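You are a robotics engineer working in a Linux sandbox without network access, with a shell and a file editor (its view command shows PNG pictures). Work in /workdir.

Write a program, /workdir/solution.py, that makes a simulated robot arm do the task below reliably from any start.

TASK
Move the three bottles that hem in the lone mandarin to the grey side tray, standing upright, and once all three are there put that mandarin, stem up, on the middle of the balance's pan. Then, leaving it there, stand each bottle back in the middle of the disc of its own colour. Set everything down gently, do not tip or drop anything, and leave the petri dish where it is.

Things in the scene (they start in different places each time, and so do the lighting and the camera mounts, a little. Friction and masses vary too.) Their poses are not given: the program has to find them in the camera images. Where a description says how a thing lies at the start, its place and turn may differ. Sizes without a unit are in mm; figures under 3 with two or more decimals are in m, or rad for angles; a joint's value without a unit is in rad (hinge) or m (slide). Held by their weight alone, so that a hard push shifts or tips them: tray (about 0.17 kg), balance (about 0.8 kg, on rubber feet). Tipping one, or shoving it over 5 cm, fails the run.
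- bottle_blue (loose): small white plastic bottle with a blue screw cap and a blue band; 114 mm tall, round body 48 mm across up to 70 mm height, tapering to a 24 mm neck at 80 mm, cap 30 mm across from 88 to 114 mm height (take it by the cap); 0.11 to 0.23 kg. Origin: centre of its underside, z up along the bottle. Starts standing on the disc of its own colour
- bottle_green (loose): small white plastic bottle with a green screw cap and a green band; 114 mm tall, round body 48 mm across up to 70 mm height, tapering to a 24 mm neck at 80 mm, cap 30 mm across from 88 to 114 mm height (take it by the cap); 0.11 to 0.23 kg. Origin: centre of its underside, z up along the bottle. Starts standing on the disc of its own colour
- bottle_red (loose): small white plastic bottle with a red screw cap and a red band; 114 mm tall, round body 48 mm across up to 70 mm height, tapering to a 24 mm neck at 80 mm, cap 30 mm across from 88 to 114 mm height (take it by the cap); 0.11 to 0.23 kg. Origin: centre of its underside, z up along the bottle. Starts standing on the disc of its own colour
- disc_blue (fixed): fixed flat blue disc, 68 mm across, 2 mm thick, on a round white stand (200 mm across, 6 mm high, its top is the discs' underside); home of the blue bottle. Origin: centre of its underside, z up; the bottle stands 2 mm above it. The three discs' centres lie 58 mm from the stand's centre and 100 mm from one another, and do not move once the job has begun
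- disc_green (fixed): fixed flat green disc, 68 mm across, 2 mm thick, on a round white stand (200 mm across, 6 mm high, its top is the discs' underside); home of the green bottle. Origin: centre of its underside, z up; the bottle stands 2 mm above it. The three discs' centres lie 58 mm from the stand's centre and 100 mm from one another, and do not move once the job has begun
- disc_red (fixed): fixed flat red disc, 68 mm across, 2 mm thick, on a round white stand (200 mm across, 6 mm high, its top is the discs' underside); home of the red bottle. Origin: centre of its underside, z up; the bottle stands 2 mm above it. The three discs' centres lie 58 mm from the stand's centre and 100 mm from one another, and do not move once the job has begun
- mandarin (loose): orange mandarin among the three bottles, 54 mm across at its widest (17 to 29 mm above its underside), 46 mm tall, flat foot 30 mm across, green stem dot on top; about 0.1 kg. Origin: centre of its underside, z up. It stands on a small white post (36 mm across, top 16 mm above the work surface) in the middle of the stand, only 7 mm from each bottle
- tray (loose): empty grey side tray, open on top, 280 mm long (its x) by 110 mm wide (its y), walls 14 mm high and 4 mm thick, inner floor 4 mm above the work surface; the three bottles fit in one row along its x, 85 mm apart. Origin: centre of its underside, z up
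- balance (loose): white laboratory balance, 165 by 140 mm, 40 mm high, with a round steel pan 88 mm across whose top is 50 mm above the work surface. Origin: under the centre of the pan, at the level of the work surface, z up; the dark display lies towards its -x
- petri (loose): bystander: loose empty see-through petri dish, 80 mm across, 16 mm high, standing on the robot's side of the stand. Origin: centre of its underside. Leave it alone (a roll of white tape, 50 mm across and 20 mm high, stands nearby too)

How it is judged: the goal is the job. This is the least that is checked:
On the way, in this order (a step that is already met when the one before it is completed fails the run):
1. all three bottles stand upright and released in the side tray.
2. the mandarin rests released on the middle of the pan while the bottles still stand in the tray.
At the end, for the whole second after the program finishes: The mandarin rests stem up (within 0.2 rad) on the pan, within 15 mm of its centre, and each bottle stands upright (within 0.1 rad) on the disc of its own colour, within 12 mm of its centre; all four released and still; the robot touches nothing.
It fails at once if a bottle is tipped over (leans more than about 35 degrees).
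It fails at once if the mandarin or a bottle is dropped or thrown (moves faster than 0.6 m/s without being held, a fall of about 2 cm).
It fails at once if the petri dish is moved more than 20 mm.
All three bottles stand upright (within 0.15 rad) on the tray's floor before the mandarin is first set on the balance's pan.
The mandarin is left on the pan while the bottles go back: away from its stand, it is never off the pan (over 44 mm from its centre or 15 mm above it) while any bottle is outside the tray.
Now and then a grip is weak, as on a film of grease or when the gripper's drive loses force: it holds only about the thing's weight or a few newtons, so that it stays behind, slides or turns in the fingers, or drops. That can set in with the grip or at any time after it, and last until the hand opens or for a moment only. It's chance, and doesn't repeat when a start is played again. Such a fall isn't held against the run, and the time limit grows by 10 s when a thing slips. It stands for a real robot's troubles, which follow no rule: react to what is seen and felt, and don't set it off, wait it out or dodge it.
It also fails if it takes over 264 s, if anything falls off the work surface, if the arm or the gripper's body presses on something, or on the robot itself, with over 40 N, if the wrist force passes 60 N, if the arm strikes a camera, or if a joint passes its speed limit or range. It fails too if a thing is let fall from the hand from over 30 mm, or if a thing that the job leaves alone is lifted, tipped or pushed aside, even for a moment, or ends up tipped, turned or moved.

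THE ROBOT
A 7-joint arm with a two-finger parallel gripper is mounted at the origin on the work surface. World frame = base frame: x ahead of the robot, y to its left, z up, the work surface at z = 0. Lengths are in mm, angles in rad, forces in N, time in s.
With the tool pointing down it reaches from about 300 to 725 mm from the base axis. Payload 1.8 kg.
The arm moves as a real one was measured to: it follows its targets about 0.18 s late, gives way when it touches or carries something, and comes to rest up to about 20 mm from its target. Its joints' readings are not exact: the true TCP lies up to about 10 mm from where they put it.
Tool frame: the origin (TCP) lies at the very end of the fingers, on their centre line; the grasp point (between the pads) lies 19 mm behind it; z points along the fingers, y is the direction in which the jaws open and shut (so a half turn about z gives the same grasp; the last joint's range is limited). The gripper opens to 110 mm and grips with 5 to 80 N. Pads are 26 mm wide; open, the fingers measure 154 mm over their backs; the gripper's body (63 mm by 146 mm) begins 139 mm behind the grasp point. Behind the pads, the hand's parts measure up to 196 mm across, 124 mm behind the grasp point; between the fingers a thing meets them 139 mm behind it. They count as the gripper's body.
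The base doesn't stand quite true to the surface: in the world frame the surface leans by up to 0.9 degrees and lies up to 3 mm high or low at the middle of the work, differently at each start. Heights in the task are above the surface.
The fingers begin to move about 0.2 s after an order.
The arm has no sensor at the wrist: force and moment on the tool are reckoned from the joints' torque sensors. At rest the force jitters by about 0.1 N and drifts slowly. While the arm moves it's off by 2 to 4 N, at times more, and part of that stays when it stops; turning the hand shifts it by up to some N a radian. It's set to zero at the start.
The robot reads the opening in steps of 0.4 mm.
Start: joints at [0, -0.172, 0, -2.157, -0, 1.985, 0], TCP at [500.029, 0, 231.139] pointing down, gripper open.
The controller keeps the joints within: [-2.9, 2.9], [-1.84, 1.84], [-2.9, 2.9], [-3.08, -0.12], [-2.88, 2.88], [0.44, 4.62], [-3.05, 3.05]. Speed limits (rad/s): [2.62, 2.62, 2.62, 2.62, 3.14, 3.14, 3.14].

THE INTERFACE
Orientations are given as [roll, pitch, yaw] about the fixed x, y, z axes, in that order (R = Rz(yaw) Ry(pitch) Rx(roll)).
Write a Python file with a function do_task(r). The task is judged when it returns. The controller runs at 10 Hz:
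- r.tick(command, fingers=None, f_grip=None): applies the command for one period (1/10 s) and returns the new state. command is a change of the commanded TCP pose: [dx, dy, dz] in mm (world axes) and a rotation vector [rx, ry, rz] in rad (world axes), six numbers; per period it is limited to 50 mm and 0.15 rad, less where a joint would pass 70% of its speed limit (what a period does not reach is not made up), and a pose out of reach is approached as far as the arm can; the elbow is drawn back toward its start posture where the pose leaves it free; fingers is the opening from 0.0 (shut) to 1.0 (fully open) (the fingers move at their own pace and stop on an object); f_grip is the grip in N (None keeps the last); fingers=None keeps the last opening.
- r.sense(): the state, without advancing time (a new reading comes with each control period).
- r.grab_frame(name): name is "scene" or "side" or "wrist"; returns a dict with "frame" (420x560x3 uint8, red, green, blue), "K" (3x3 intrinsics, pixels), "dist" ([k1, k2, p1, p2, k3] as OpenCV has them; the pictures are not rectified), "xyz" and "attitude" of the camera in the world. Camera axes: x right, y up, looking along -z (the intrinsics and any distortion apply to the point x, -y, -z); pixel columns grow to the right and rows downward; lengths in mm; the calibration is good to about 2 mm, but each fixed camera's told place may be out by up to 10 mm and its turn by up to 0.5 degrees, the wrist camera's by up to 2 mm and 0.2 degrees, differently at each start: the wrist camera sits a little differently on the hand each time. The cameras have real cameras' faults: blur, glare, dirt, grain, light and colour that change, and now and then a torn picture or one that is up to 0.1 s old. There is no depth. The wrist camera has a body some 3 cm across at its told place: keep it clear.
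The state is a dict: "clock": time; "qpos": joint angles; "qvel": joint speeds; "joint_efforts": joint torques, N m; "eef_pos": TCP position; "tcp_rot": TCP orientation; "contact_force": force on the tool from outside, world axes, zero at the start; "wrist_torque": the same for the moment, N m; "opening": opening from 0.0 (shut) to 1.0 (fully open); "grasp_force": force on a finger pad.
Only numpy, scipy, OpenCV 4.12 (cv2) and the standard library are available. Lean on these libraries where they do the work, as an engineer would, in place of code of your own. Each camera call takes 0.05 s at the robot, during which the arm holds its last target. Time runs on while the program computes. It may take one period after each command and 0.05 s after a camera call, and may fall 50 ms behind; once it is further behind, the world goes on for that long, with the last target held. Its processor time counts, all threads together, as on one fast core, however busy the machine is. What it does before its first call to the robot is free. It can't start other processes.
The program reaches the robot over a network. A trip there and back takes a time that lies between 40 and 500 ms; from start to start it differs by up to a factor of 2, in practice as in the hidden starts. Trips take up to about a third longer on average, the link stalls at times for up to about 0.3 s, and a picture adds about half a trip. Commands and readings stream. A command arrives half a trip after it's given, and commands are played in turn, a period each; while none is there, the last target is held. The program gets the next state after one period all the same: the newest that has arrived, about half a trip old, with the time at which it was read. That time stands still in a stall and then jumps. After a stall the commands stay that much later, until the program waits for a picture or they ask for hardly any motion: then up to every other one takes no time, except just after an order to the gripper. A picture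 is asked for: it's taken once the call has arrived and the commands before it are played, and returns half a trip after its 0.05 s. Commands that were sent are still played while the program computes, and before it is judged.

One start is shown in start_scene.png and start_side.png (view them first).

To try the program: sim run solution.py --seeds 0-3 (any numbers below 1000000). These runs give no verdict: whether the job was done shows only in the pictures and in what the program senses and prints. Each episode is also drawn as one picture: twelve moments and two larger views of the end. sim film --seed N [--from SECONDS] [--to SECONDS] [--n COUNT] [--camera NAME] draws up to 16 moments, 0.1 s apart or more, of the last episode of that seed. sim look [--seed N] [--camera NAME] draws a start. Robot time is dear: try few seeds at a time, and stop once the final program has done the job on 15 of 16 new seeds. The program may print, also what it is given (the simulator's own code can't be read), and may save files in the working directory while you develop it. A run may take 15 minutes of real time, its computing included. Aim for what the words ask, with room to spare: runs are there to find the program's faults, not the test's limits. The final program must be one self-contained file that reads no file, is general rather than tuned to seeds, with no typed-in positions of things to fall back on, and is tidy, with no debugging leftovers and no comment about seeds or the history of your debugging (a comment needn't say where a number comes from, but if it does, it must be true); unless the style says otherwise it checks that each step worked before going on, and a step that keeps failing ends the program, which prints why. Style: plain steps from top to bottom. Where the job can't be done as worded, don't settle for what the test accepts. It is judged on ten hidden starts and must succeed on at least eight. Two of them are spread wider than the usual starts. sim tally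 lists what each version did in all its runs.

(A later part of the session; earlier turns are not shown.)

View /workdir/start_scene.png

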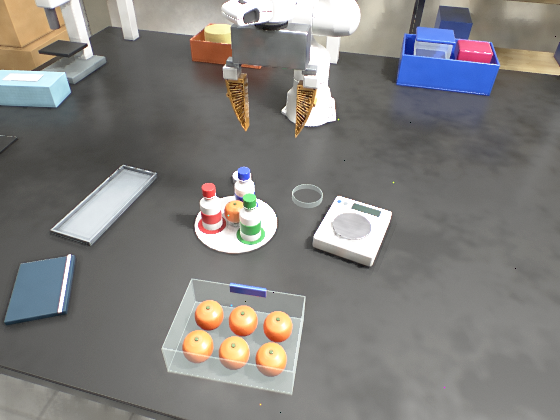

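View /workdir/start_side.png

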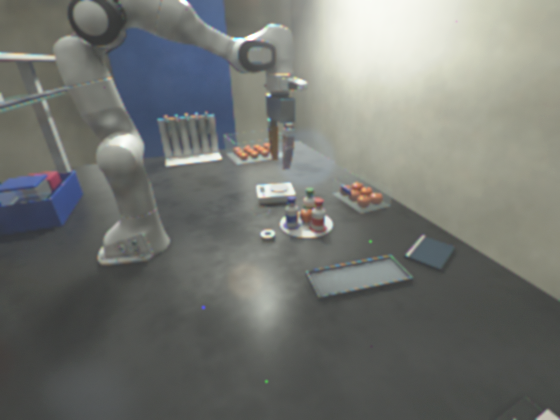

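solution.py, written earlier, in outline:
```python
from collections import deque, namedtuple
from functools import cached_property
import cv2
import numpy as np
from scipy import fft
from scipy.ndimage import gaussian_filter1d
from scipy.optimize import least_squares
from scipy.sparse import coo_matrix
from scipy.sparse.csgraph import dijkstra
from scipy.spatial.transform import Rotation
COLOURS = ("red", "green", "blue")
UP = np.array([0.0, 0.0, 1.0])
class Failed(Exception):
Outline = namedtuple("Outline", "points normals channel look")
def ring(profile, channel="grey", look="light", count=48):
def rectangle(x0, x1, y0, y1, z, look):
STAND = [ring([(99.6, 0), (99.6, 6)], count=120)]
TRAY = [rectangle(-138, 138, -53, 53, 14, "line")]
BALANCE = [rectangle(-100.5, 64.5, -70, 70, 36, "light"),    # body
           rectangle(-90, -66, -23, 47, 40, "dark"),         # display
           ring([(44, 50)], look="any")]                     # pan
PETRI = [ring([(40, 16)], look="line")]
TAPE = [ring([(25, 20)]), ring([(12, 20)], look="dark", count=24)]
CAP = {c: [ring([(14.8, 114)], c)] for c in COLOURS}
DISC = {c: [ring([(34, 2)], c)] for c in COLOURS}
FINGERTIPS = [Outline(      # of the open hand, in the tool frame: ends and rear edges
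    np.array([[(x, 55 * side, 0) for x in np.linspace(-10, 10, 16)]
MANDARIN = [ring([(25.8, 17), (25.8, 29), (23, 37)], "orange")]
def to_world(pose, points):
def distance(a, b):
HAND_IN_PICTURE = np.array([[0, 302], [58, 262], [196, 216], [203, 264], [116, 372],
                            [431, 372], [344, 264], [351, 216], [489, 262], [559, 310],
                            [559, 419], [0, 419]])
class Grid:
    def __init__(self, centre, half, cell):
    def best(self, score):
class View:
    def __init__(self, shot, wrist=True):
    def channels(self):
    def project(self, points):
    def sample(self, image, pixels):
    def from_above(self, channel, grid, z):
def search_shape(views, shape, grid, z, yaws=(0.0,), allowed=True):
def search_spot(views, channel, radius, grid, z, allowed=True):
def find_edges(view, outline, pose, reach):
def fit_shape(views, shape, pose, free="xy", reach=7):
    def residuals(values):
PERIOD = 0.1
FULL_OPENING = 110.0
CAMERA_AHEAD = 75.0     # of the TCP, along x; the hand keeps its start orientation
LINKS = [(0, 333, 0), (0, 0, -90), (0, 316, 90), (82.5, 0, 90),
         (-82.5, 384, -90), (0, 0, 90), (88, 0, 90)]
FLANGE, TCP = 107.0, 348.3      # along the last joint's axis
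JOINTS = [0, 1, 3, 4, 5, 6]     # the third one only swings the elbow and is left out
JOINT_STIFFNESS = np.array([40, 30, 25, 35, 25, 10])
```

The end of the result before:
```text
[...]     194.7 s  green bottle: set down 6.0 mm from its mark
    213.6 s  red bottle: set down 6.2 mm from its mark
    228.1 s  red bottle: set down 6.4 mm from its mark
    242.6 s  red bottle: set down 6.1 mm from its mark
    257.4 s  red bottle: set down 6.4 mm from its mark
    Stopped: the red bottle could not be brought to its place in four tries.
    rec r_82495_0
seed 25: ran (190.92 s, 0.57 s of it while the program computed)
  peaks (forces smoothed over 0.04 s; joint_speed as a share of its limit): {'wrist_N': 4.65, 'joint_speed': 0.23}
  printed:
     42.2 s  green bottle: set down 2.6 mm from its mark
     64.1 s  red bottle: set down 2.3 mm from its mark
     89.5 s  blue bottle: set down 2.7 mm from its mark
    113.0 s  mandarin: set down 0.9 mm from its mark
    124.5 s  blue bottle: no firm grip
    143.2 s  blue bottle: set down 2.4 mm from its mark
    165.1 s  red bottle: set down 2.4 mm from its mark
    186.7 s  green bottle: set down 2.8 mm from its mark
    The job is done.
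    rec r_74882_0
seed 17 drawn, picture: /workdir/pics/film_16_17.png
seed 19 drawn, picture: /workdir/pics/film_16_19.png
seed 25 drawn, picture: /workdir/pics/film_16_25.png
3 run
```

```bash
cd /workdir; python3 sm.py r_73246_1 r_82495_0 r_74882_0; cat > t5.py <<'E'
import pickle,sys,cv2,numpy as np
from solution import *
np.set_printoptions(precision=1,suppress=True,linewidth=220)
rows=[]
for name in sys.argv[1:]:
    log,fr,ev=pickle.load(open(f'data/{name}.pkl','rb'))
    me=[e[4][:3]-e[3][:3] for e in ev if e[0]=='fit' and e[2]=='tips'][-1];print(name,'mount',me)
    fits=[e for e in ev if e[0]=='fit'];row=[]
    for c in COLOURS:
        caps=[e for e in fits if e[2]=='cap_'+c and 'see' in fr[e[1]]['who']];d=[e for e in fits if e[2]=='disc_'+c][0][4]
        out=[]
        for e in (caps[0],caps[-1]):
            f=fr[e[1]];v=View(dict(f,xyz=f['xyz']-me));p,m=fit_shape([v],DISC[c],d,reach=4)
            out.append((e[4][:2]-d[:2],p[:2]-d[:2],round(m,2)))
            ce=v.project(d[:3]+[0,0,45]).astype(int);row.append(cv2.resize(v.rgb[ce[1]-55:ce[1]+55,ce[0]-55:ce[0]+55,::-1].astype('u1'),None,fx=3,fy=3))
        print(' ',c,d[:3],'start cap-disc, disc now',*out[0],' end',*out[1])
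    rows.append(np.hstack(row))
cv2.imwrite('m0.png',np.vstack(rows))
E
python3 t5.py r_59202_0 r_73246_1 r_82495_0 r_74882_0 r_6_0 r_67780_0
```

View /workdir/m0.png

```text
== r_73246_1 trip 0.68
{'tip': [1.0], 'bal': [0.96, 0.94], 'tra': [0.79, 0.79], 'sta': [0.95, 0.95], 'cap': [1.0, 1.0, 1.0, 1.0, 1.0, 1.0, 1.0, 1.0, 1.0, 1.0, 1.0, 1.0, 1.0, 1.0, 0.98, 1.0, 1.0, 1.0, 1.0, 1.0], 'dis': [0.83, 0.88, 0.94], 'man': [0.85, 1.0]}
spots [66, 67, 62, 68, 68, 57, 57, 62, 66, 65, 67, 40, 69, 43, 65, 65, 68, 62, 54, 68, 67]
seat [[-0.0, -0.6], [0.0, -0.7], [-0.0, -0.7], [0.7, -0.8], [0.9, 0.0], [0.2, 0.1], [0.2, 0.1]]
28 grasp [612.3  51.2 101.8] e [-0.6  0.2 -0.2] [-0.8  2.6] open 27.0 30 | set [438.9 317.9  99.8] e [ 2.6  0.9 -0. ] [ 1.6 -8.1] dz-min goal 12.1 dur 3.7 Ffree 0.2 Fend 7.4 sank 0.0 gf 30 op 27.0
51 grasp [704.4  87.  101.8] e [-0.8  2.5 -0.2] [8.6 2.2] open 27.0 30 | set [523.7 315.3  99.1] e [ 2.1  0.1 -0. ] [ 0.5 -7.3] dz-min goal 12.3 dur 3.9 Ffree 0.2 Fend 7.7 sank 0.0 gf 30 op 27.0
71 grasp [692.7 -12.1 101.8] e [-0.  -1.6  0.5] [-6.8  0.9] open 27.0 30 | set [609.4 312.8 101.7] e [ 1.2  1.2 -0. ] [ 2.2 -3.9] dz-min goal 13.2 dur 3.1 Ffree 0.1 Fend 4.8 sank 0.0 gf 30 op 27.0
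98 grasp [669.2  44.1  33.8] e [ 0.2 -1.7  0.7] [-6.7  1.1] open 50.8 20 | set [ 412.9 -322.2   63. ] e [ 0.8 -0.5 -0. ] [-1.8 -2.4] dz-min goal 9.9 dur 2.7 Ffree 0.0 Fend 4.0 sank 0.1 gf 20 op 50.8
120 grasp [610.  313.1  92.6] e [-1.9  1.8 -0.6] [6.6 9.8] open 28.7 3 | NO SET
127 grasp [609.8 314.   92.6] e [0.2 0.  0.5] [-0.1  0.6] open 25.9 30 | set [692.7 -13.1  93.7] e [ 1.5  0.3 -0. ] [ 1.5 -3.2] dz-min goal 7.3 dur 6.7 Ffree -0.4 Fend 3.5 sank 0.0 gf 30 op 25.9
151 grasp [525.3 313.2  92.6] e [-0.1 -0.1  0.2] [-2.3 -0.1] open 25.9 30 | set [708.3  86.5  95.4] e [ 2.5 -1.  -0. ] [-0.3 -4.6] dz-min goal 9.4 dur 6.3 Ffree 0.1 Fend 3.4 sank 0.1 gf 30 op 25.9
174 grasp [440.5 317.4  92.6] e [ 0.1 -0.1  0.7] [-1.5 -0.4] open 25.9 30 | set [614.8  50.7  95.1] e [ 1.1  0.2 -0. ] [ 2.2 -2.6] dz-min goal 8.7 dur 6.3 Ffree -0.1 Fend 3.3 sank 0.1 gf 30 op 25.9
== r_82495_0 trip 0.62
{'tip': [1.0], 'bal': [0.9, 0.91], 'tra': [1.0, 1.0], 'sta': [0.94, 0.94], 'cap': [1.0, 1.0, 1.0, 1.0, 1.0, 1.0, 1.0, 1.0, 1.0, 1.0, 1.0, 1.0, 1.0, 1.0, 1.0, 1.0, 1.0, 1.0, 1.0, 1.0, 1.0, 1.0, 1.0, 1.0, 1.0, 1.0, 1.0, 1.0, 1.0, 1.0, 1.0], 'dis': [0.92, 0.9, 0.83], 'man': [0.98, 1.0]}
spots [63, 64, 62, 62, 65, 60, 60, 66, 65, 65, 63, 63, 45, 68, 39, 65, 62, 63, 64, 65, 63, 61, 57, 55, 60, 57, 67, 61, 62, 61, 62, 62, 62, 60, 62]
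seat [[-0.0, 1.6], [0.0, 0.8], [0.0, -0.8], [-0.4, 0.0], [-0.0, 0.0], [0.1, 0.0], [0.0, 0.0], [0.8, 0.0], [-0.0, 0.9], [0.9, 0.7], [-0.8, 1.6], [-0.8, 0.0], [0.1, 0.8]]
29 grasp [ 613.5 -138.8   97.8] e [-0.2  0.8  0.6] [2.  0.9] open 27.0 30 | set [ 681.9 -278.4   94.8] e [ 1.6  1.3 -0. ] [ 3.2 -4.5] dz-min goal 9.0 dur 3.5 Ffree -1.6 Fend 1.5 sank 0.1 gf 30 op 27.0
47 grasp [655.9 -45.4  97.8] e [-0.1  1.1  0.5] [3.2 1.4] open 27.0 30 | set [ 546.  -271.4   91.6] e [ 1.2  0.6 -0. ] [ 1.8 -5. ] dz-min goal 5.9 dur 4.1 Ffree -1.9 Fend 0.8 sank 0.0 gf 30 op 27.0
69 grasp [557.1 -54.5  97.8] e [-0.8 -0.2 -0.5] [-2.1  3.4] open 28.7 3 | NO SET
77 grasp [557.  -56.2  97.8] e [-0.9 -0.2 -0.5] [1.  3.3] open 25.9 30 | set [ 613.2 -274.9   92.8] e [ 0.4 -0.8 -0. ] [-1.5 -2.7] dz-min goal 8.3 dur 3.5 Ffree -2.2 Fend 0.9 sank 0.0 gf 30 op 25.9
101 grasp [609.4 -79.   29.8] e [-0.2 -1.6  0.5] [-6.2  1.8] open 49.8 20 | set [465.3 277.8  65.8] e [ 2.2  0.3 -0. ] [-2.3 -3.3] dz-min goal 7.8 dur 2.4 Ffree -1.5 Fend 2.0 sank 0.1 gf 20 op 49.8
121 grasp [ 614.9 -276.    93.1] e [-1.1 -1.6  0. ] [-6.8  6.1] open 25.9 30 | set [559.6 -56.5  97.6] e [ 0.7 -0.3 -0. ] [-0.8 -2.5] dz-min goal 7.7 dur 3.3 Ffree -2.5 Fend 0.8 sank 0.1 gf 30 op 25.9
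137 grasp [562.5 -57.9  97.8] e [-0.7  0.1 -0.3] [0.3 3.1] open 25.9 30 | set [560.  -56.5  97.4] e [ 1.1 -0.4 -0. ] [-0.3 -4.1] dz-min goal 7.9 dur 3.6 Ffree -2.0 Fend 1.7 sank 0.0 gf 30 op 25.9
152 grasp [561.8 -58.2  97.8] e [-0.7  0.7 -0.5] [0.6 3.2] open 25.9 30 | set [560.1 -56.5  97.2] e [ 0.9 -0.3 -0.1] [-0.2 -3.9] dz-min goal 7.8 dur 3.5 Ffree -2.3 Fend 1.5 sank 0.2 gf 30 op 25.9
168 grasp [ 547.3 -271.7   93.1] e [-0.2 -0.3  0.1] [0.  1.8] open 25.9 30 | set [660.4 -50.9 100. ] e [ 1.  -0.1 -0. ] [-0.5 -3.8] dz-min goal 10.1 dur 3.3 Ffree -2.1 Fend 1.7 sank 0.1 gf 30 op 25.9
185 grasp [661.5 -52.3  97.8] e [-0.3  0.2 -0.5] [0.8 1.3] open 25.9 30 | set [660.3 -50.9  97.3] e [ 0.4 -0.4 -0. ] [-0.4 -2.6] dz-min goal 7.9 dur 3.5 Ffree -1.3 Fend 1.7 sank 0.0 gf 30 op 25.9
202 grasp [ 683.7 -278.1   93.1] e [0.2 0.4 0.4] [2.5 0.8] open 26.6 20 | set [ 615.3 -140.8   97. ] e [ 0.5 -0.5 -0. ] [ 0.2 -3.6] dz-min goal 6.7 dur 3.6 Ffree -1.7 Fend 1.1 sank 0.0 gf 20 op 26.6
218 grasp [ 615.5 -142.5   97.8] e [0.1 0.2 0.4] [0.3 1.2] open 25.9 30 | set [ 615.  -140.8   98.1] e [ 0.6 -0.5 -0. ] [-0.7 -3.2] dz-min goal 7.9 dur 3.5 Ffree -2.0 Fend 1.7 sank 0.0 gf 30 op 25.9
233 grasp [ 615.7 -142.6   97.8] e [-0.3  0.9 -0.5] [0.4 2.1] open 25.9 30 | set [ 614.6 -140.8   97.2] e [ 0.8 -0.2 -0. ] [-0.5 -3.3] dz-min goal 7.9 dur 3.6 Ffree -2.0 Fend 1.6 sank 0.0 gf 30 op 25.9
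247 grasp [ 615.6 -142.3   97.8] e [-0.4  1.1 -0.5] [0.9 2.4] open 25.9 30 | set [ 614.5 -140.8   97.2] e [ 0.6 -0.6 -0. ] [-0.8 -3.3] dz-min goal 7.9 dur 3.6 Ffree -2.1 Fend 1.5 sank 0.0 gf 30 op 25.9
== r_74882_0 trip 0.53
{'tip': [1.0], 'bal': [0.96, 0.96], 'tra': [0.97, 0.97], 'sta': [0.93, 0.93], 'cap': [1.0, 1.0, 0.98, 0.88, 0.98, 1.0, 0.98, 1.0, 1.0, 0.77, 0.96, 1.0, 1.0, 0.92, 1.0, 0.96, 1.0, 1.0, 1.0, 1.0], 'dis': [0.88, 0.9, 0.9], 'man': [0.94, 1.0]}
spots [66, 66, 61, 66, 68, 64, 67, 63, 63, 58, 67, 49, 69, 48, 58, 58, 62, 66, 65, 67, 66]
seat [[-0.0, -0.6], [-0.3, 1.0], [-0.1, -0.8], [-0.1, 0.1], [0.1, 0.1], [0.1, -0.1], [0.1, 0.2]]
29 grasp [643.3 -78.9  97.7] e [-0.2  1.2  0.6] [5.5 1.4] open 27.0 30 | set [388.5 372.7  95.1] e [ 1.2  0.1 -0. ] [-0.  -3.4] dz-min goal 9.3 dur 3.4 Ffree -0.3 Fend 3.3 sank 0.1 gf 30 op 27.0
50 grasp [ 551.4 -117.9   97.7] e [0.4 1.5 0.3] [ 9.2 -0.4] open 27.0 30 | set [473.2 361.5  93.2] e [ 0.9  0.6 -0. ] [ 2.2 -2.6] dz-min goal 7.7 dur 3.9 Ffree 0.9 Fend 4.5 sank 0.0 gf 30 op 27.0
74 grasp [ 631.  -181.4   97.7] e [-1.3 -1.4 -0.8] [-5.5  4.9] open 27.0 30 | set [556.  350.4  91.5] e [ 1.6  0.5 -0. ] [ 2.5 -4.8] dz-min goal 7.0 dur 4.5 Ffree 0.3 Fend 1.8 sank 0.1 gf 30 op 27.0
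103 grasp [ 607.2 -125.5   29.7] e [-0.5 -1.6  0.5] [-4.9  3. ] open 50.8 20 | set [ 610.1 -354.9   66.1] e [ 1.1  0.5 -0. ] [ 1.1 -3.2] dz-min goal 10.3 dur 2.8 Ffree 1.3 Fend 4.5 sank 0.1 gf 20 op 50.8
123 grasp [560.2 350.3  93.2] e [-1.2  1.3  0.4] [4.5 6.6] open 28.4 5 | NO SET
130 grasp [560.  350.8  93.2] e [-0.7 -0.4 -0.5] [-1.5  2.3] open 25.9 30 | set [ 628.3 -183.8   98.4] e [ 1.4  0.4 -0. ] [ 4.1 -4.8] dz-min goal 8.7 dur 3.1 Ffree -0.2 Fend 3.6 sank 0.1 gf 30 op 25.9
151 grasp [474.9 360.2  93.2] e [-0.8  0.6  0.3] [0.4 3.6] open 25.9 30 | set [ 550.2 -120.2   98.7] e [ 0.5  1.1 -0. ] [ 2.3 -4.1] dz-min goal 8.6 dur 3.6 Ffree 0.7 Fend 3.5 sank 0.0 gf 30 op 25.9
173 grasp [390.8 371.2  93.2] e [ 0.5 -0.8 -0.7] [-6.1 -3.4] open 25.9 30 | set [644.8 -84.6  96.4] e [ 1.6  1.3 -0. ] [ 6.1 -4.7] dz-min goal 7.3 dur 3.4 Ffree -0.6 Fend 3.6 sank 0.2 gf 30 op 25.9
r_59202_0 mount [0.7 0.4 0. ]
  red [587.7  27.1  13.4] start cap-disc, disc now [0.4 2.4] [0.5 1.2] 0.62  end [0.2 0.1] [0.5 0.9] 0.69
  green [621.6 121.7  13.4] start cap-disc, disc now [-1.3  5.4] [-1.6  3.3] 0.65  end [ 1.4 -1.5] [-1.1  2.3] 0.67
  blue [523.8 104.   13.4] start cap-disc, disc now [-2.5  0.4] [-2.2  1. ] 0.5  end [-0.2 -2.6] [-1.4  0.6] 0.67
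r_73246_1 mount [1.7 0.2 0. ]
  red [692.5 -13.1  14.8] start cap-disc, disc now [0.2 1. ] [0.4 1.2] 0.69  end [3.8 0.1] [0.5 1.2] 0.71
  green [614.8  50.7  14.8] start cap-disc, disc now [-2.4  0.6] [-0.7  0.2] 0.5  end [ 2.7 -0.1] [-0.7  0.3] 0.71
  blue [708.4  86.5  14.8] start cap-disc, disc now [-4.1  0.8] [-2.1  2.5] 0.67  end [ 3.7 -0.7] [-0.9  1.9] 0.69
r_82495_0 mount [-0.2  1.3  0. ]
  red [ 614.9 -140.8   10.8] start cap-disc, disc now [-1.5  2. ] [0.8 1.3] 0.58  end [ 0.7 -1.9] [0.9 1. ] 0.69
  green [660.6 -50.9  10.8] start cap-disc, disc now [-4.7  5.5] [-1.5  3.4] 0.65  end [ 0.4 -1.6] [-1.2  2.9] 0.67
  blue [560.8 -56.5  10.8] start cap-disc, disc now [-3.5  2. ] [-1.2  1.4] 0.52  end [ 0.4 -1.4] [-1.   0.7] 0.69
r_74882_0 mount [-0.6  1.5  0. ]
  red [ 551.  -120.2   10.7] start cap-disc, disc now [0.4 2.3] [-0.1  0.3] 0.58  end [0.7 1.1] [-0.4  0. ] 0.69
  green [644.4 -84.6  10.7] start cap-disc, disc now [-1.2  5.8] [-0.6  3.6] 0.67  end [1.1 0.8] [-0.5  3.1] 0.69
  blue [ 629.  -183.8   10.7] start cap-disc, disc now [2.2 2.3] [0.  1.5] 0.73  end [0.6 1.1] [0.3 1.4] 0.69
r_6_0 mount [-0.5  0.6  0. ]
  red [536.  -77.9  10.7] start cap-disc, disc now [-1.6  1. ] [-0.   0.2] 0.58  end [1.2 0.3] [-0.2  0. ] 0.69
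  green [606.8  -7.5  10.7] start cap-disc, disc now [-3.1  3.9] [-0.7  3.3] 0.67  end [0.8 3.1] [-0.6  3.3] 0.69
  blue [ 632.9 -104.3   10.7] start cap-disc, disc now [0.1 4.5] [0.1 2.6] 0.67  end [ 1.7 -3.2] [0.3 1.7] 0.69
r_67780_0 mount [1.8 1.8 0. ]
  red [709.7 118.2  15.2] start cap-disc, disc now [-2.3  3.8] [-2.5  2.8] 0.67  end [11.2  3.2] [-2.7  2.8] 0.58
  green [707.3  18.4  15.2] start cap-disc, disc now [-1.7  1.6] [0.1 0.4] 0.69  end [-1.3 -1.1] [0.4 0.4] 0.69
  blue [624.   69.9  15.2] start cap-disc, disc now [-4.8 -0.5] [-3.  -0.1] 0.5  end [-0.5  0.5] [-2.7 -0.2] 0.65
```

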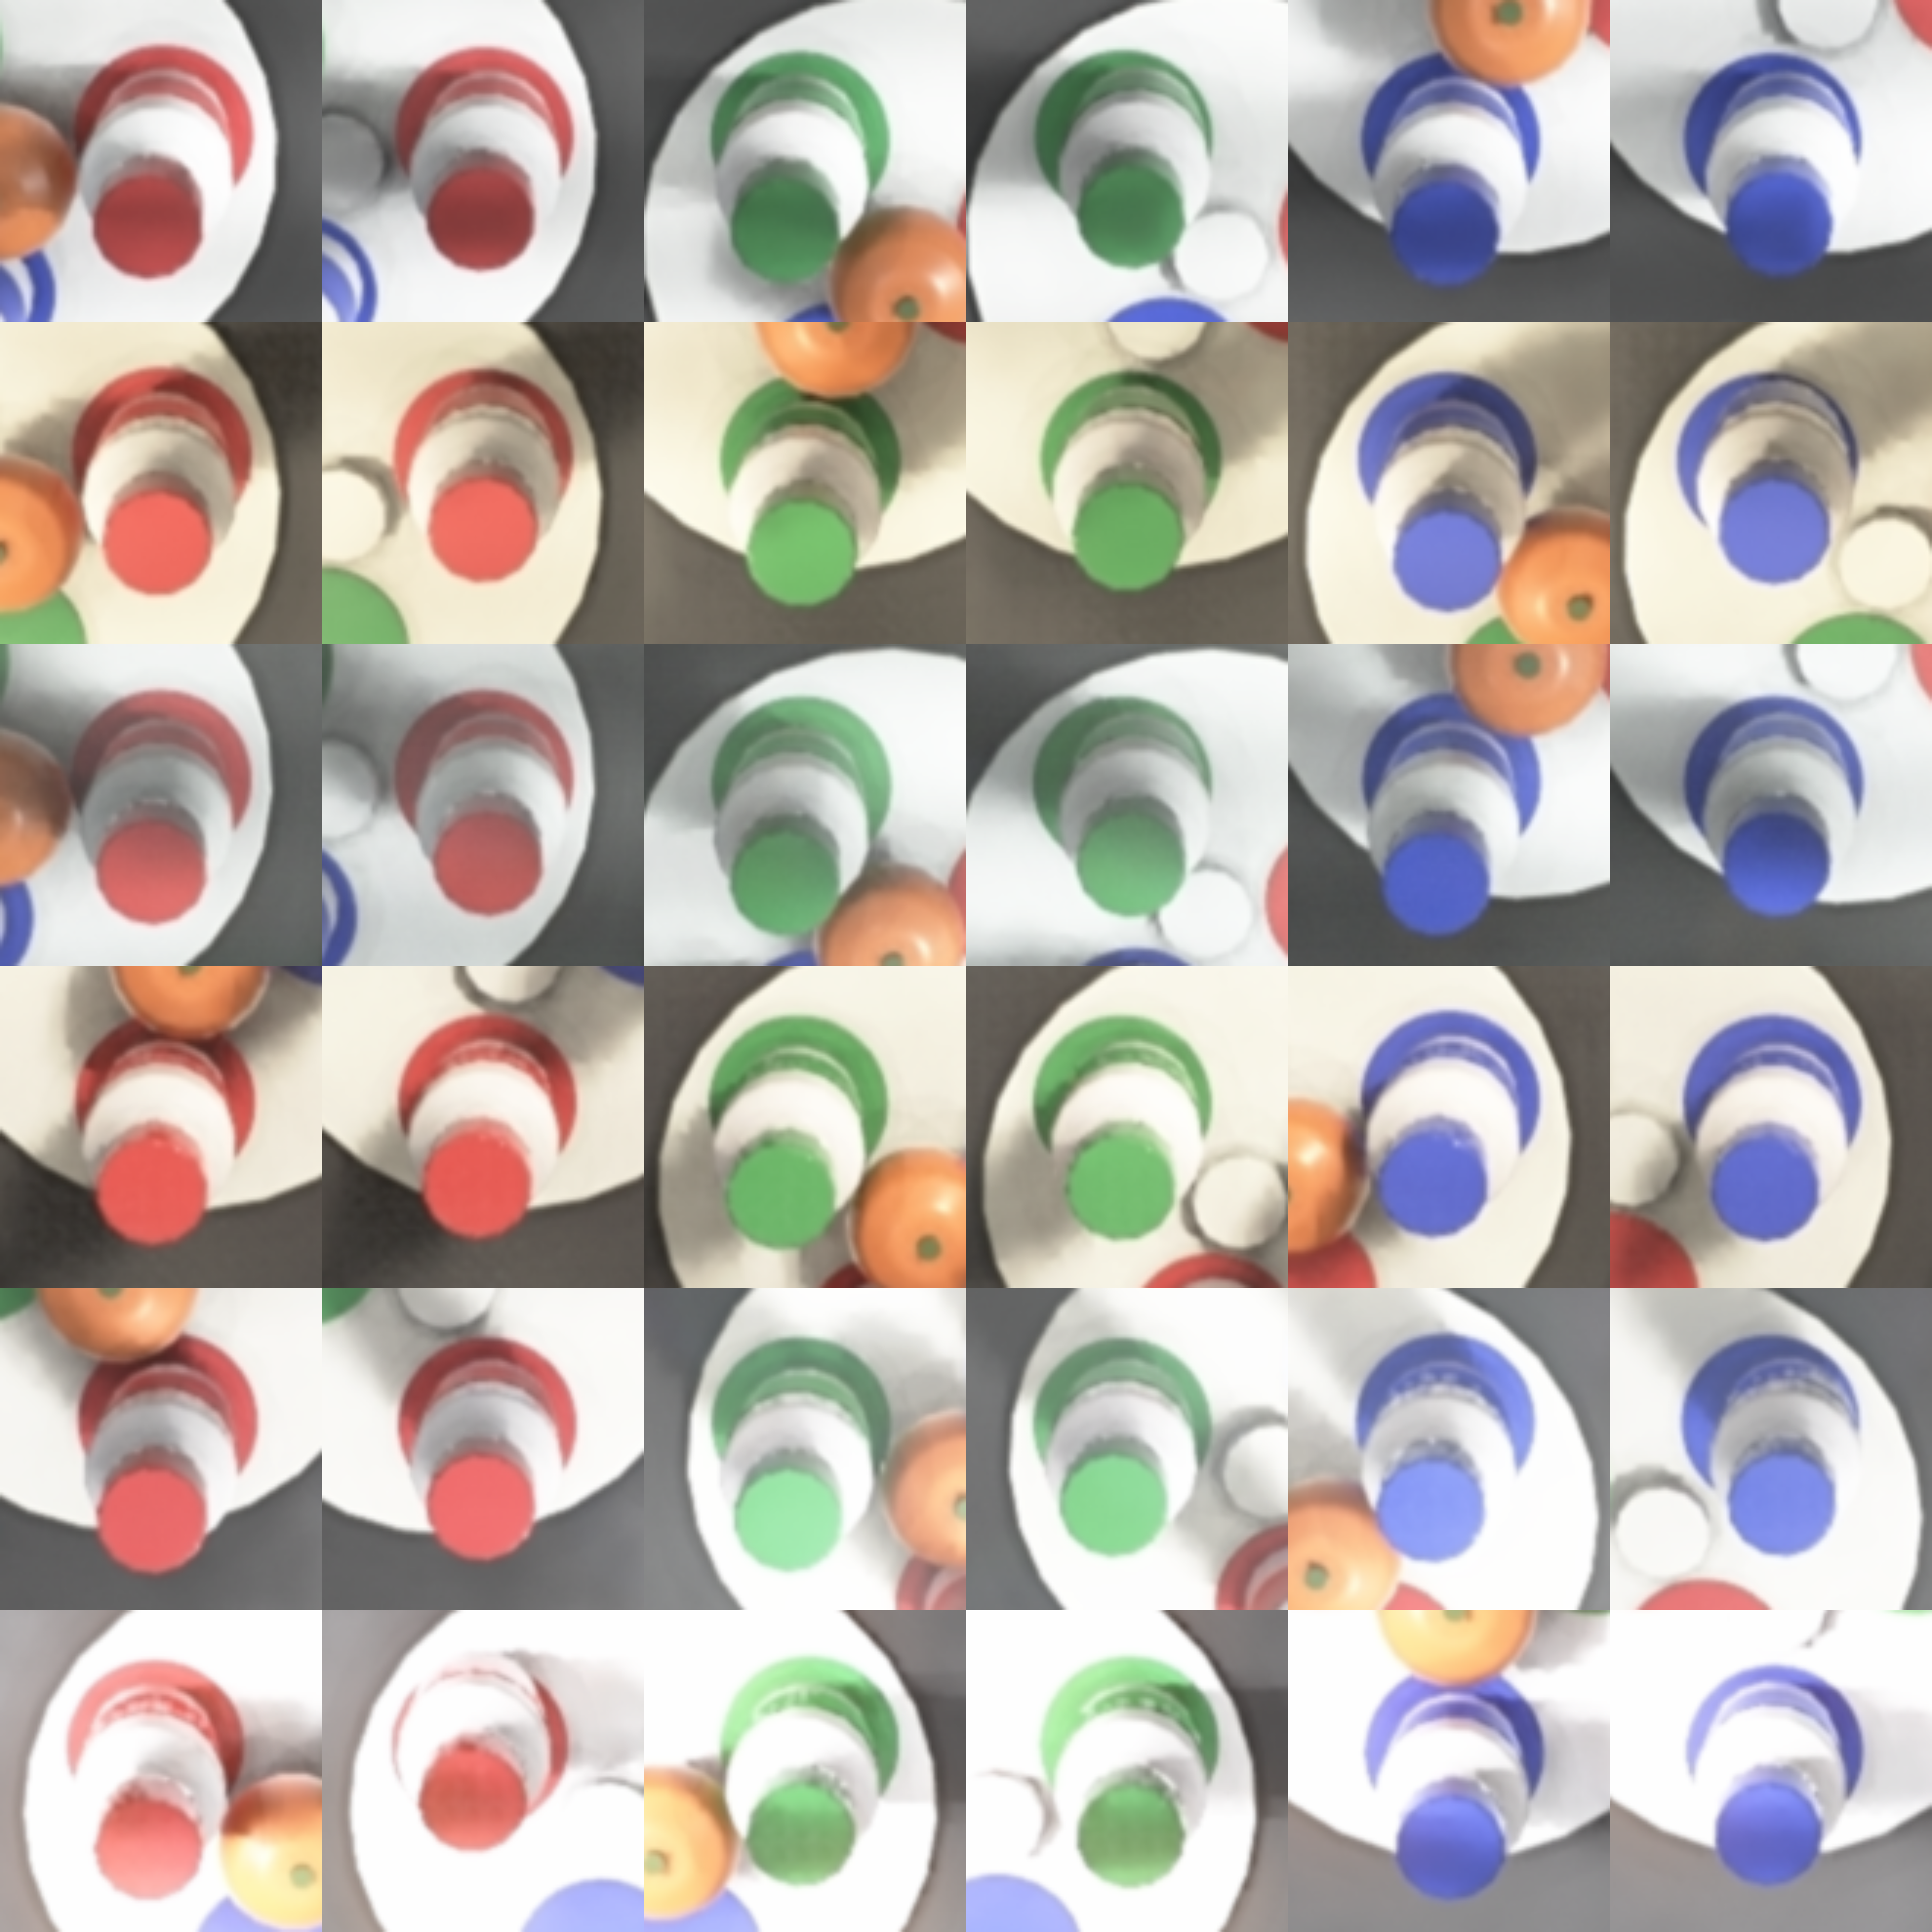

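```bash
cd /workdir; python3 an.py r_73246_1 | grep -v '^   ' | head -9; python3 an.py r_73246_1 46 50.5 | cut -c1-150; python3 an.py r_73246_1 im 6 8; python3 - <<'E'
import pickle,numpy as np
np.set_printoptions(precision=1,suppress=True,linewidth=220)
log,fr,ev=pickle.load(open('/workdir/data/r_73246_1.pkl','rb'))
for l in log:
    if 46<l[4]['clock']<50.5: print(round(l[4]['clock'],1),l[4]['qpos'][[0,2,4]]*1000,l[2][3:]*1000)
E
```

View /workdir/m0.png

```text
0.4 0 calibrate_camera tips [500.1   0.  230.2] -> [501.8   0.2 230.2] 0.0 1.0
11.1 4 measure/look_down_on/look bal [ 412.5 -322.5    0. ] -> [ 412.7 -322.2    1.4] 0.06 0.96
11.9 5 measure/look_down_on/look bal [ 412.5 -322.5    0. ] -> [ 412.8 -322.2    1.4] 0.06 0.94
16.1 6 measure/look_down_on/look tray [527.5 310.    0. ] -> [524.5 315.3   3.4] -0.03 0.79
16.9 7 measure/look_down_on/look tray [527.5 310.    0. ] -> [524.5 315.4   3.8] -0.03 0.79
20.0 8 measure/look_down_on/look stand [672.5  40.    0. ] -> [672.7  40.7   8.8] 0.0 0.95
20.8 9 measure/look_down_on/look stand [672.5  40.    0. ] -> [672.7  40.8   8.8] 0.0 0.95
23.8 11 find/see/look cap_green [612.2  50.7  16.8] -> [612.3  51.2  16.8] 0.0 1.0
40.5 14 find/see/look cap_green [440.5 316.9   7.6] -> [440.7 317.2   7.6] 0.0 1.0
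343 46.1 grasp/move [704.4  87.  153. ] e [ 0.5 -0.7 12.8] z 165.8 tilt [-6.2  0.2] off [2.7 3.  0.5] F [1.1 0.5 0.9] 110.0 0.0
344 46.2 grasp/move [704.4  87.  148.7] e [ 0.5 -0.7 17.1] z 165.8 tilt [-6.2  0.2] off [2.7 3.  0.5] F [1.1 0.3 0.8] 110.0 0.0
345 46.3 grasp/move [704.4  87.  144.5] e [ 0.6  0.3 21.1] z 165.5 tilt [-3.4  0.1] off [2.7 3.  0.5] F [1.1 0.4 1.1] 110.0 0.0
346 46.4 grasp/move [704.4  87.  140.2] e [ 0.6  1.6 24.3] z 164.5 tilt [ 0.9 -0.1] off [2.7 3.  0.5] F [2.  1.2 0.4] 87.3 0.0
347 46.5 grasp/move [704.4  87.  135.9] e [ 0.5  2.2 25.9] z 161.8 tilt [ 4.4 -0.5] off [2.7 2.7 0.5] F [1.4 1.2 1.6] 64.5 0.0
348 46.6 grasp/move [704.4  87.  131.7] e [ 0.3  2.1 27.3] z 158.9 tilt [ 5.5 -0.2] off [ 2.9 -0.6  0.6] F [1.1 0.6 0.9] 62.4 0.0
349 46.7 grasp/move [704.4  87.  127.4] e [ 0.3  2.1 28. ] z 155.4 tilt [ 6.2 -0.2] off [ 3.1 -2.6  0.6] F [1.2 0.2 1.1] 62.0 0.0
350 46.8 grasp/move [704.4  87.  123.1] e [ 0.4  2.1 28. ] z 151.1 tilt [ 6.9 -0. ] off [ 3.1 -2.7  0.6] F [0.7 0.8 1.7] 62.0 0.0
351 46.9 grasp/move [704.4  87.  118.9] e [ 0.4  2.3 28. ] z 146.9 tilt [7.6 0.1] off [ 3.  -2.7  0.6] F [0.  0.9 1.9] 62.0 0.0
352 47.0 grasp/move [704.4  87.  114.6] e [ 0.3  2.5 26.6] z 141.2 tilt [8.3 0.4] off [ 3.  -2.7  0.6] F [0.9 0.  1.9] 62.0 0.0
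353 47.0 grasp/move [704.4  87.  110.3] e [ 0.3  2.4 28. ] z 138.3 tilt [8.4 0.4] off [ 2.9 -2.8  0.6] F [1.1 0.2 1.2] 62.0 0.0
354 47.1 grasp/move [704.4  87.  106.1] e [ 0.3  2.  29. ] z 135.1 tilt [7.1 0.3] off [ 2.9 -2.9  0.6] F [1.6 0.2 2.9] 62.0 0.0
355 47.1 grasp/move [704.4  87.  102.9] e [ 0.3  2.  32.2] z 135.1 tilt [7.1 0.3] off [ 2.9 -3.   0.6] F [1.6 0.2 2.9] 62.0 0.0
356 47.1 grasp/move [704.4  87.  101.8] e [ 0.3  2.  33.3] z 135.1 tilt [7.1 0.3] off [ 2.8 -3.   0.6] F [1.6 0.2 2.9] 62.0 0.0
357 47.5 grasp/wait [704.4  87.  101.8] e [ 0.3 -0.9 19.2] z 121.0 tilt [-1.6 -0.1] off [ 1.6 -3.2  1.7] F [0.6 0.4 1.8] 62.0 0.0
358 47.6 grasp/wait [704.4  87.  101.8] e [ 0.2 -1.2 14.9] z 116.7 tilt [-2.4  0.5] off [ 0.7 -1.8  2.5] F [1.8 0.2 0.4] 62.0 0.0
359 47.6 grasp/wait [704.4  87.  101.8] e [ 0.  -1.3 13.3] z 115.1 tilt [-2.7  1.1] off [-0.4  0.2  3.2] F [ 1.4 -0.3 -0.1] 62.0 0.0
360 47.8 grasp/wait [704.4  87.  101.8] e [ 0.1 -1.5 11.2] z 113.0 tilt [-3.2  0.9] off [-1.6  2.1  4.2] F [ 1.3 -0.4  0.6] 62.0 0.0
361 47.9 grasp/wait [704.4  87.  101.8] e [ 0.3 -1.7  8.9] z 110.7 tilt [-3.8 -0.4] off [-2.6  2.1  5.2] F [ 0.3 -0.4  1.4] 62.0 0.0
362 48.0 grasp/wait [704.4  87.  101.8] e [ 0.2 -2.   5.8] z 107.6 tilt [-4.5 -0.6] off [-3.1  2.1  5.6] F [0.8 0.1 2.1] 62.0 0.0
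363 48.1 grasp/wait [704.4  87.  101.8] e [-0.  -2.4  2.1] z 103.9 tilt [-5.6  0.2] off [-3.1  2.2  5.6] F [1.4 1.  1.7] 62.0 0.0
364 48.2 grasp/wait [704.4  87.  101.8] e [-0.3 -2.5  0.3] z 102.1 tilt [-6.3  1. ] off [-3.1  2.3  5.6] F [1.4 0.3 1.4] 62.0 0.0
365 48.3 grasp/wait [704.4  87.  101.8] e [-0.6 -2.2 -0.1] z 101.7 tilt [-6.1  1.2] off [-2.6  2.5  5.4] F [1.3 0.3 1.8] 62.0 0.0
366 48.3 grasp/wait [704.4  87.  101.8] e [-0.5 -1.8 -0.1] z 101.7 tilt [-5.7  1. ] off [-1.3  2.8  5.1] F [0.8 0.8 1.8] 62.0 0.0
367 48.5 grasp/wait [704.4  87.  101.8] e [-0.5 -0.5 -0.1] z 101.7 tilt [-3.4  0.8] off [0.1 3.  4.8] F [1.1 0.7 1.4] 62.0 0.0
368 48.6 grasp [704.4  87.  101.8] e [-0.5  0.4 -0.1] z 101.7 tilt [-1.   0.9] off [0.1 3.  4.8] F [0.8 0.2 1.6] 62.0 0.0
369 48.7 grasp [704.4  87.  101.8] e [-0.6  0.7 -0.1] z 101.7 tilt [0.4 1.1] off [0.1 3.  4.8] F [ 1.1 -0.3  1.5] 62.0 0.0
370 48.8 grasp [704.4  87.  101.8] e [-0.6  0.9 -0.1] z 101.7 tilt [1.7 1.2] off [0.1 3.  4.8] F [ 1.1 -0.5  1.5] 62.0 0.0
371 48.9 grasp [704.4  87.  101.8] e [-0.7  1.3 -0.2] z 101.6 tilt [3.2 1.5] off [0.1 3.  4.8] F [ 0.4 -0.4  1.4] 62.0 0.0
372 49.0 grasp [704.4  87.  101.8] e [-0.7  1.7 -0.2] z 101.6 tilt [4.4 1.6] off [0.1 3.  4.8] F [ 0.3 -0.6  1.2] 62.0 0.0
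373 49.0 grasp [704.4  87.  101.8] e [-0.7  1.9 -0.2] z 101.6 tilt [5.2 1.7] off [0.1 2.9 4.8] F [0.5 0.1 1.3] 62.0 0.0
374 49.2 grasp [704.4  87.  101.8] e [-0.8  2.2 -0.2] z 101.6 tilt [5.9 1.8] off [0.1 2.9 4.9] F [ 0.7 -0.2  1.4] 62.0 0.0
375 49.3 grasp/wait [704.4  87.  101.8] e [-0.8  2.4 -0.2] z 101.6 tilt [6.3 1.9] off [0.1 2.9 4.9] F [0.6 0.1 1.5] 62.0 0.0
376 49.4 grasp/wait [704.4  87.  101.8] e [-0.8  2.4 -0.2] z 101.6 tilt [6.5 1.9] off [0.1 2.9 4.9] F [0.7 0.1 1.7] 56.4 0.0
377 49.5 grasp/wait [704.4  87.  101.8] e [-0.8  2.5 -0.2] z 101.6 tilt [6.9 2. ] off [0.1 2.9 4.9] F [0.6 0.  1.6] 48.4 0.0
378 49.6 grasp/wait [704.4  87.  101.8] e [-0.8  2.5 -0.2] z 101.6 tilt [7. 2.] off [0.1 2.9 4.9] F [0.9 0.2 1.6] 42.4 0.0
379 49.7 grasp/wait [704.4  87.  101.8] e [-0.8  2.6 -0.2] z 101.6 tilt [7.2 2. ] off [0.1 2.9 4.9] F [1.  0.3 1.6] 35.4 0.0
380 49.8 grasp/wait [704.4  87.  101.8] e [-0.8  2.5 -0.2] z 101.6 tilt [7.4 2. ] off [0.1 2.9 4.9] F [0.9 0.2 0.9] 28.0 7.0
381 49.9 grasp/wait [704.4  87.  101.8] e [-0.8  2.5 -0.2] z 101.6 tilt [7.6 2. ] off [0.1 2.9 4.9] F [0.8 0.3 0.3] 27.0 30.0
382 50.0 grasp/wait [704.4  87.  101.8] e [-0.8  2.5 -0.2] z 101.6 tilt [7.7 2.1] off [0.1 2.9 4.9] F [0.7 0.4 0.5] 27.0 30.0
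383 50.1 grasp/wait [704.4  87.  101.8] e [-0.8  2.5 -0.2] z 101.6 tilt [7.8 2.1] off [0.1 2.9 4.9] F [0.8 0.2 0.4] 27.0 30.0
46.1 [180.5 -74.6  34. ] [ 16.3 -15.6  15.4]
46.2 [180.4 -74.5  34. ] [ 16.6 -15.6  15.3]
46.3 [176.5 -69.   34. ] [ 16.9 -15.6  15.3]
46.4 [170.2 -60.7  34. ] [ 17.1 -15.6  15.3]
46.5 [164.5 -53.9  34. ] [ 16.  -15.8  15.4]
46.6 [162.3 -51.5  34. ] [  3.3 -17.2  16.7]
46.7 [160.7 -49.8  34. ] [ -5.3 -18.1  12.9]
46.8 [159.1 -47.9  34. ] [ -6.7 -18.2   4.2]
46.9 [157.8 -46.2  34. ] [ -8.5 -18.3  -6.8]
47.0 [156.3 -44.1  34. ] [-10.  -18.4 -15.5]
47.0 [156.  -43.7  34. ] [-10.5 -18.5 -15.4]
47.1 [156.  -43.7  32.8] [-11.  -18.5 -15.3]
47.1 [156.  -43.7  32.8] [-11.3 -18.5 -15.3]
47.1 [156.  -43.7  32.8] [-11.7 -18.6 -15.2]
47.5 [156.  -43.7  24. ] [-11.9 -18.7 -15.2]
47.6 [156.  -43.7  23.5] [ -6.3 -18.3 -15.6]
47.6 [156.  -43.7  23.3] [  1.9 -17.6 -15.4]
47.8 [156.  -43.7  22.9] [  9.9 -16.8 -14.7]
47.9 [156.  -43.7  22.2] [ 10.7 -16.9 -11.2]
48.0 [156.  -43.7  21.5] [ 11.7 -16.8  -6. ]
48.1 [156.  -43.7  20.6] [ 12.8 -16.    0.9]
48.2 [156.  -43.5  19.9] [ 14.6 -16.4  10.4]
48.3 [156.  -43.   19.8] [ 15.5 -16.3  14.9]
48.3 [155.8 -42.3  19.8] [ 15.7 -16.4  14.9]
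48.5 [153.5 -38.2  19.8] [ 15.8 -16.5  14.9]
48.6 [150.3 -33.8  19.8] [ 15.8 -16.5  14.8]
48.7 [148.1 -31.3  19.8] [ 15.7 -16.6  14.8]
48.8 [145.9 -28.8  19.8] [ 15.7 -16.6  14.8]
48.9 [143.7 -26.1  19.9] [ 15.7 -16.6  14.8]
49.0 [142.1 -24.   19.9] [ 15.6 -16.6  14.7]
49.0 [140.9 -22.4  19.8] [ 15.6 -16.7  14.7]
49.2 [140.  -21.1  19.8] [ 15.6 -16.7  14.7]
49.3 [139.4 -20.4  19.8] [ 15.6 -16.7  14.7]
49.4 [139.1 -19.9  19.8] [ 15.6 -16.7  14.7]
49.5 [138.6 -19.3  19.8] [ 15.6 -16.7  14.7]
49.6 [138.4 -19.   19.8] [ 15.5 -16.7  14.7]
49.7 [138.1 -18.7  19.8] [ 15.5 -16.7  14.7]
49.8 [137.6 -18.3  19.8] [ 15.5 -16.7  14.7]
49.9 [137.3 -18.1  19.8] [ 15.5 -16.7  14.7]
50.0 [137.1 -17.9  19.9] [ 15.5 -16.7  14.7]
50.1 [136.9 -17.7  19.9] [ 15.5 -16.7  14.7]
```

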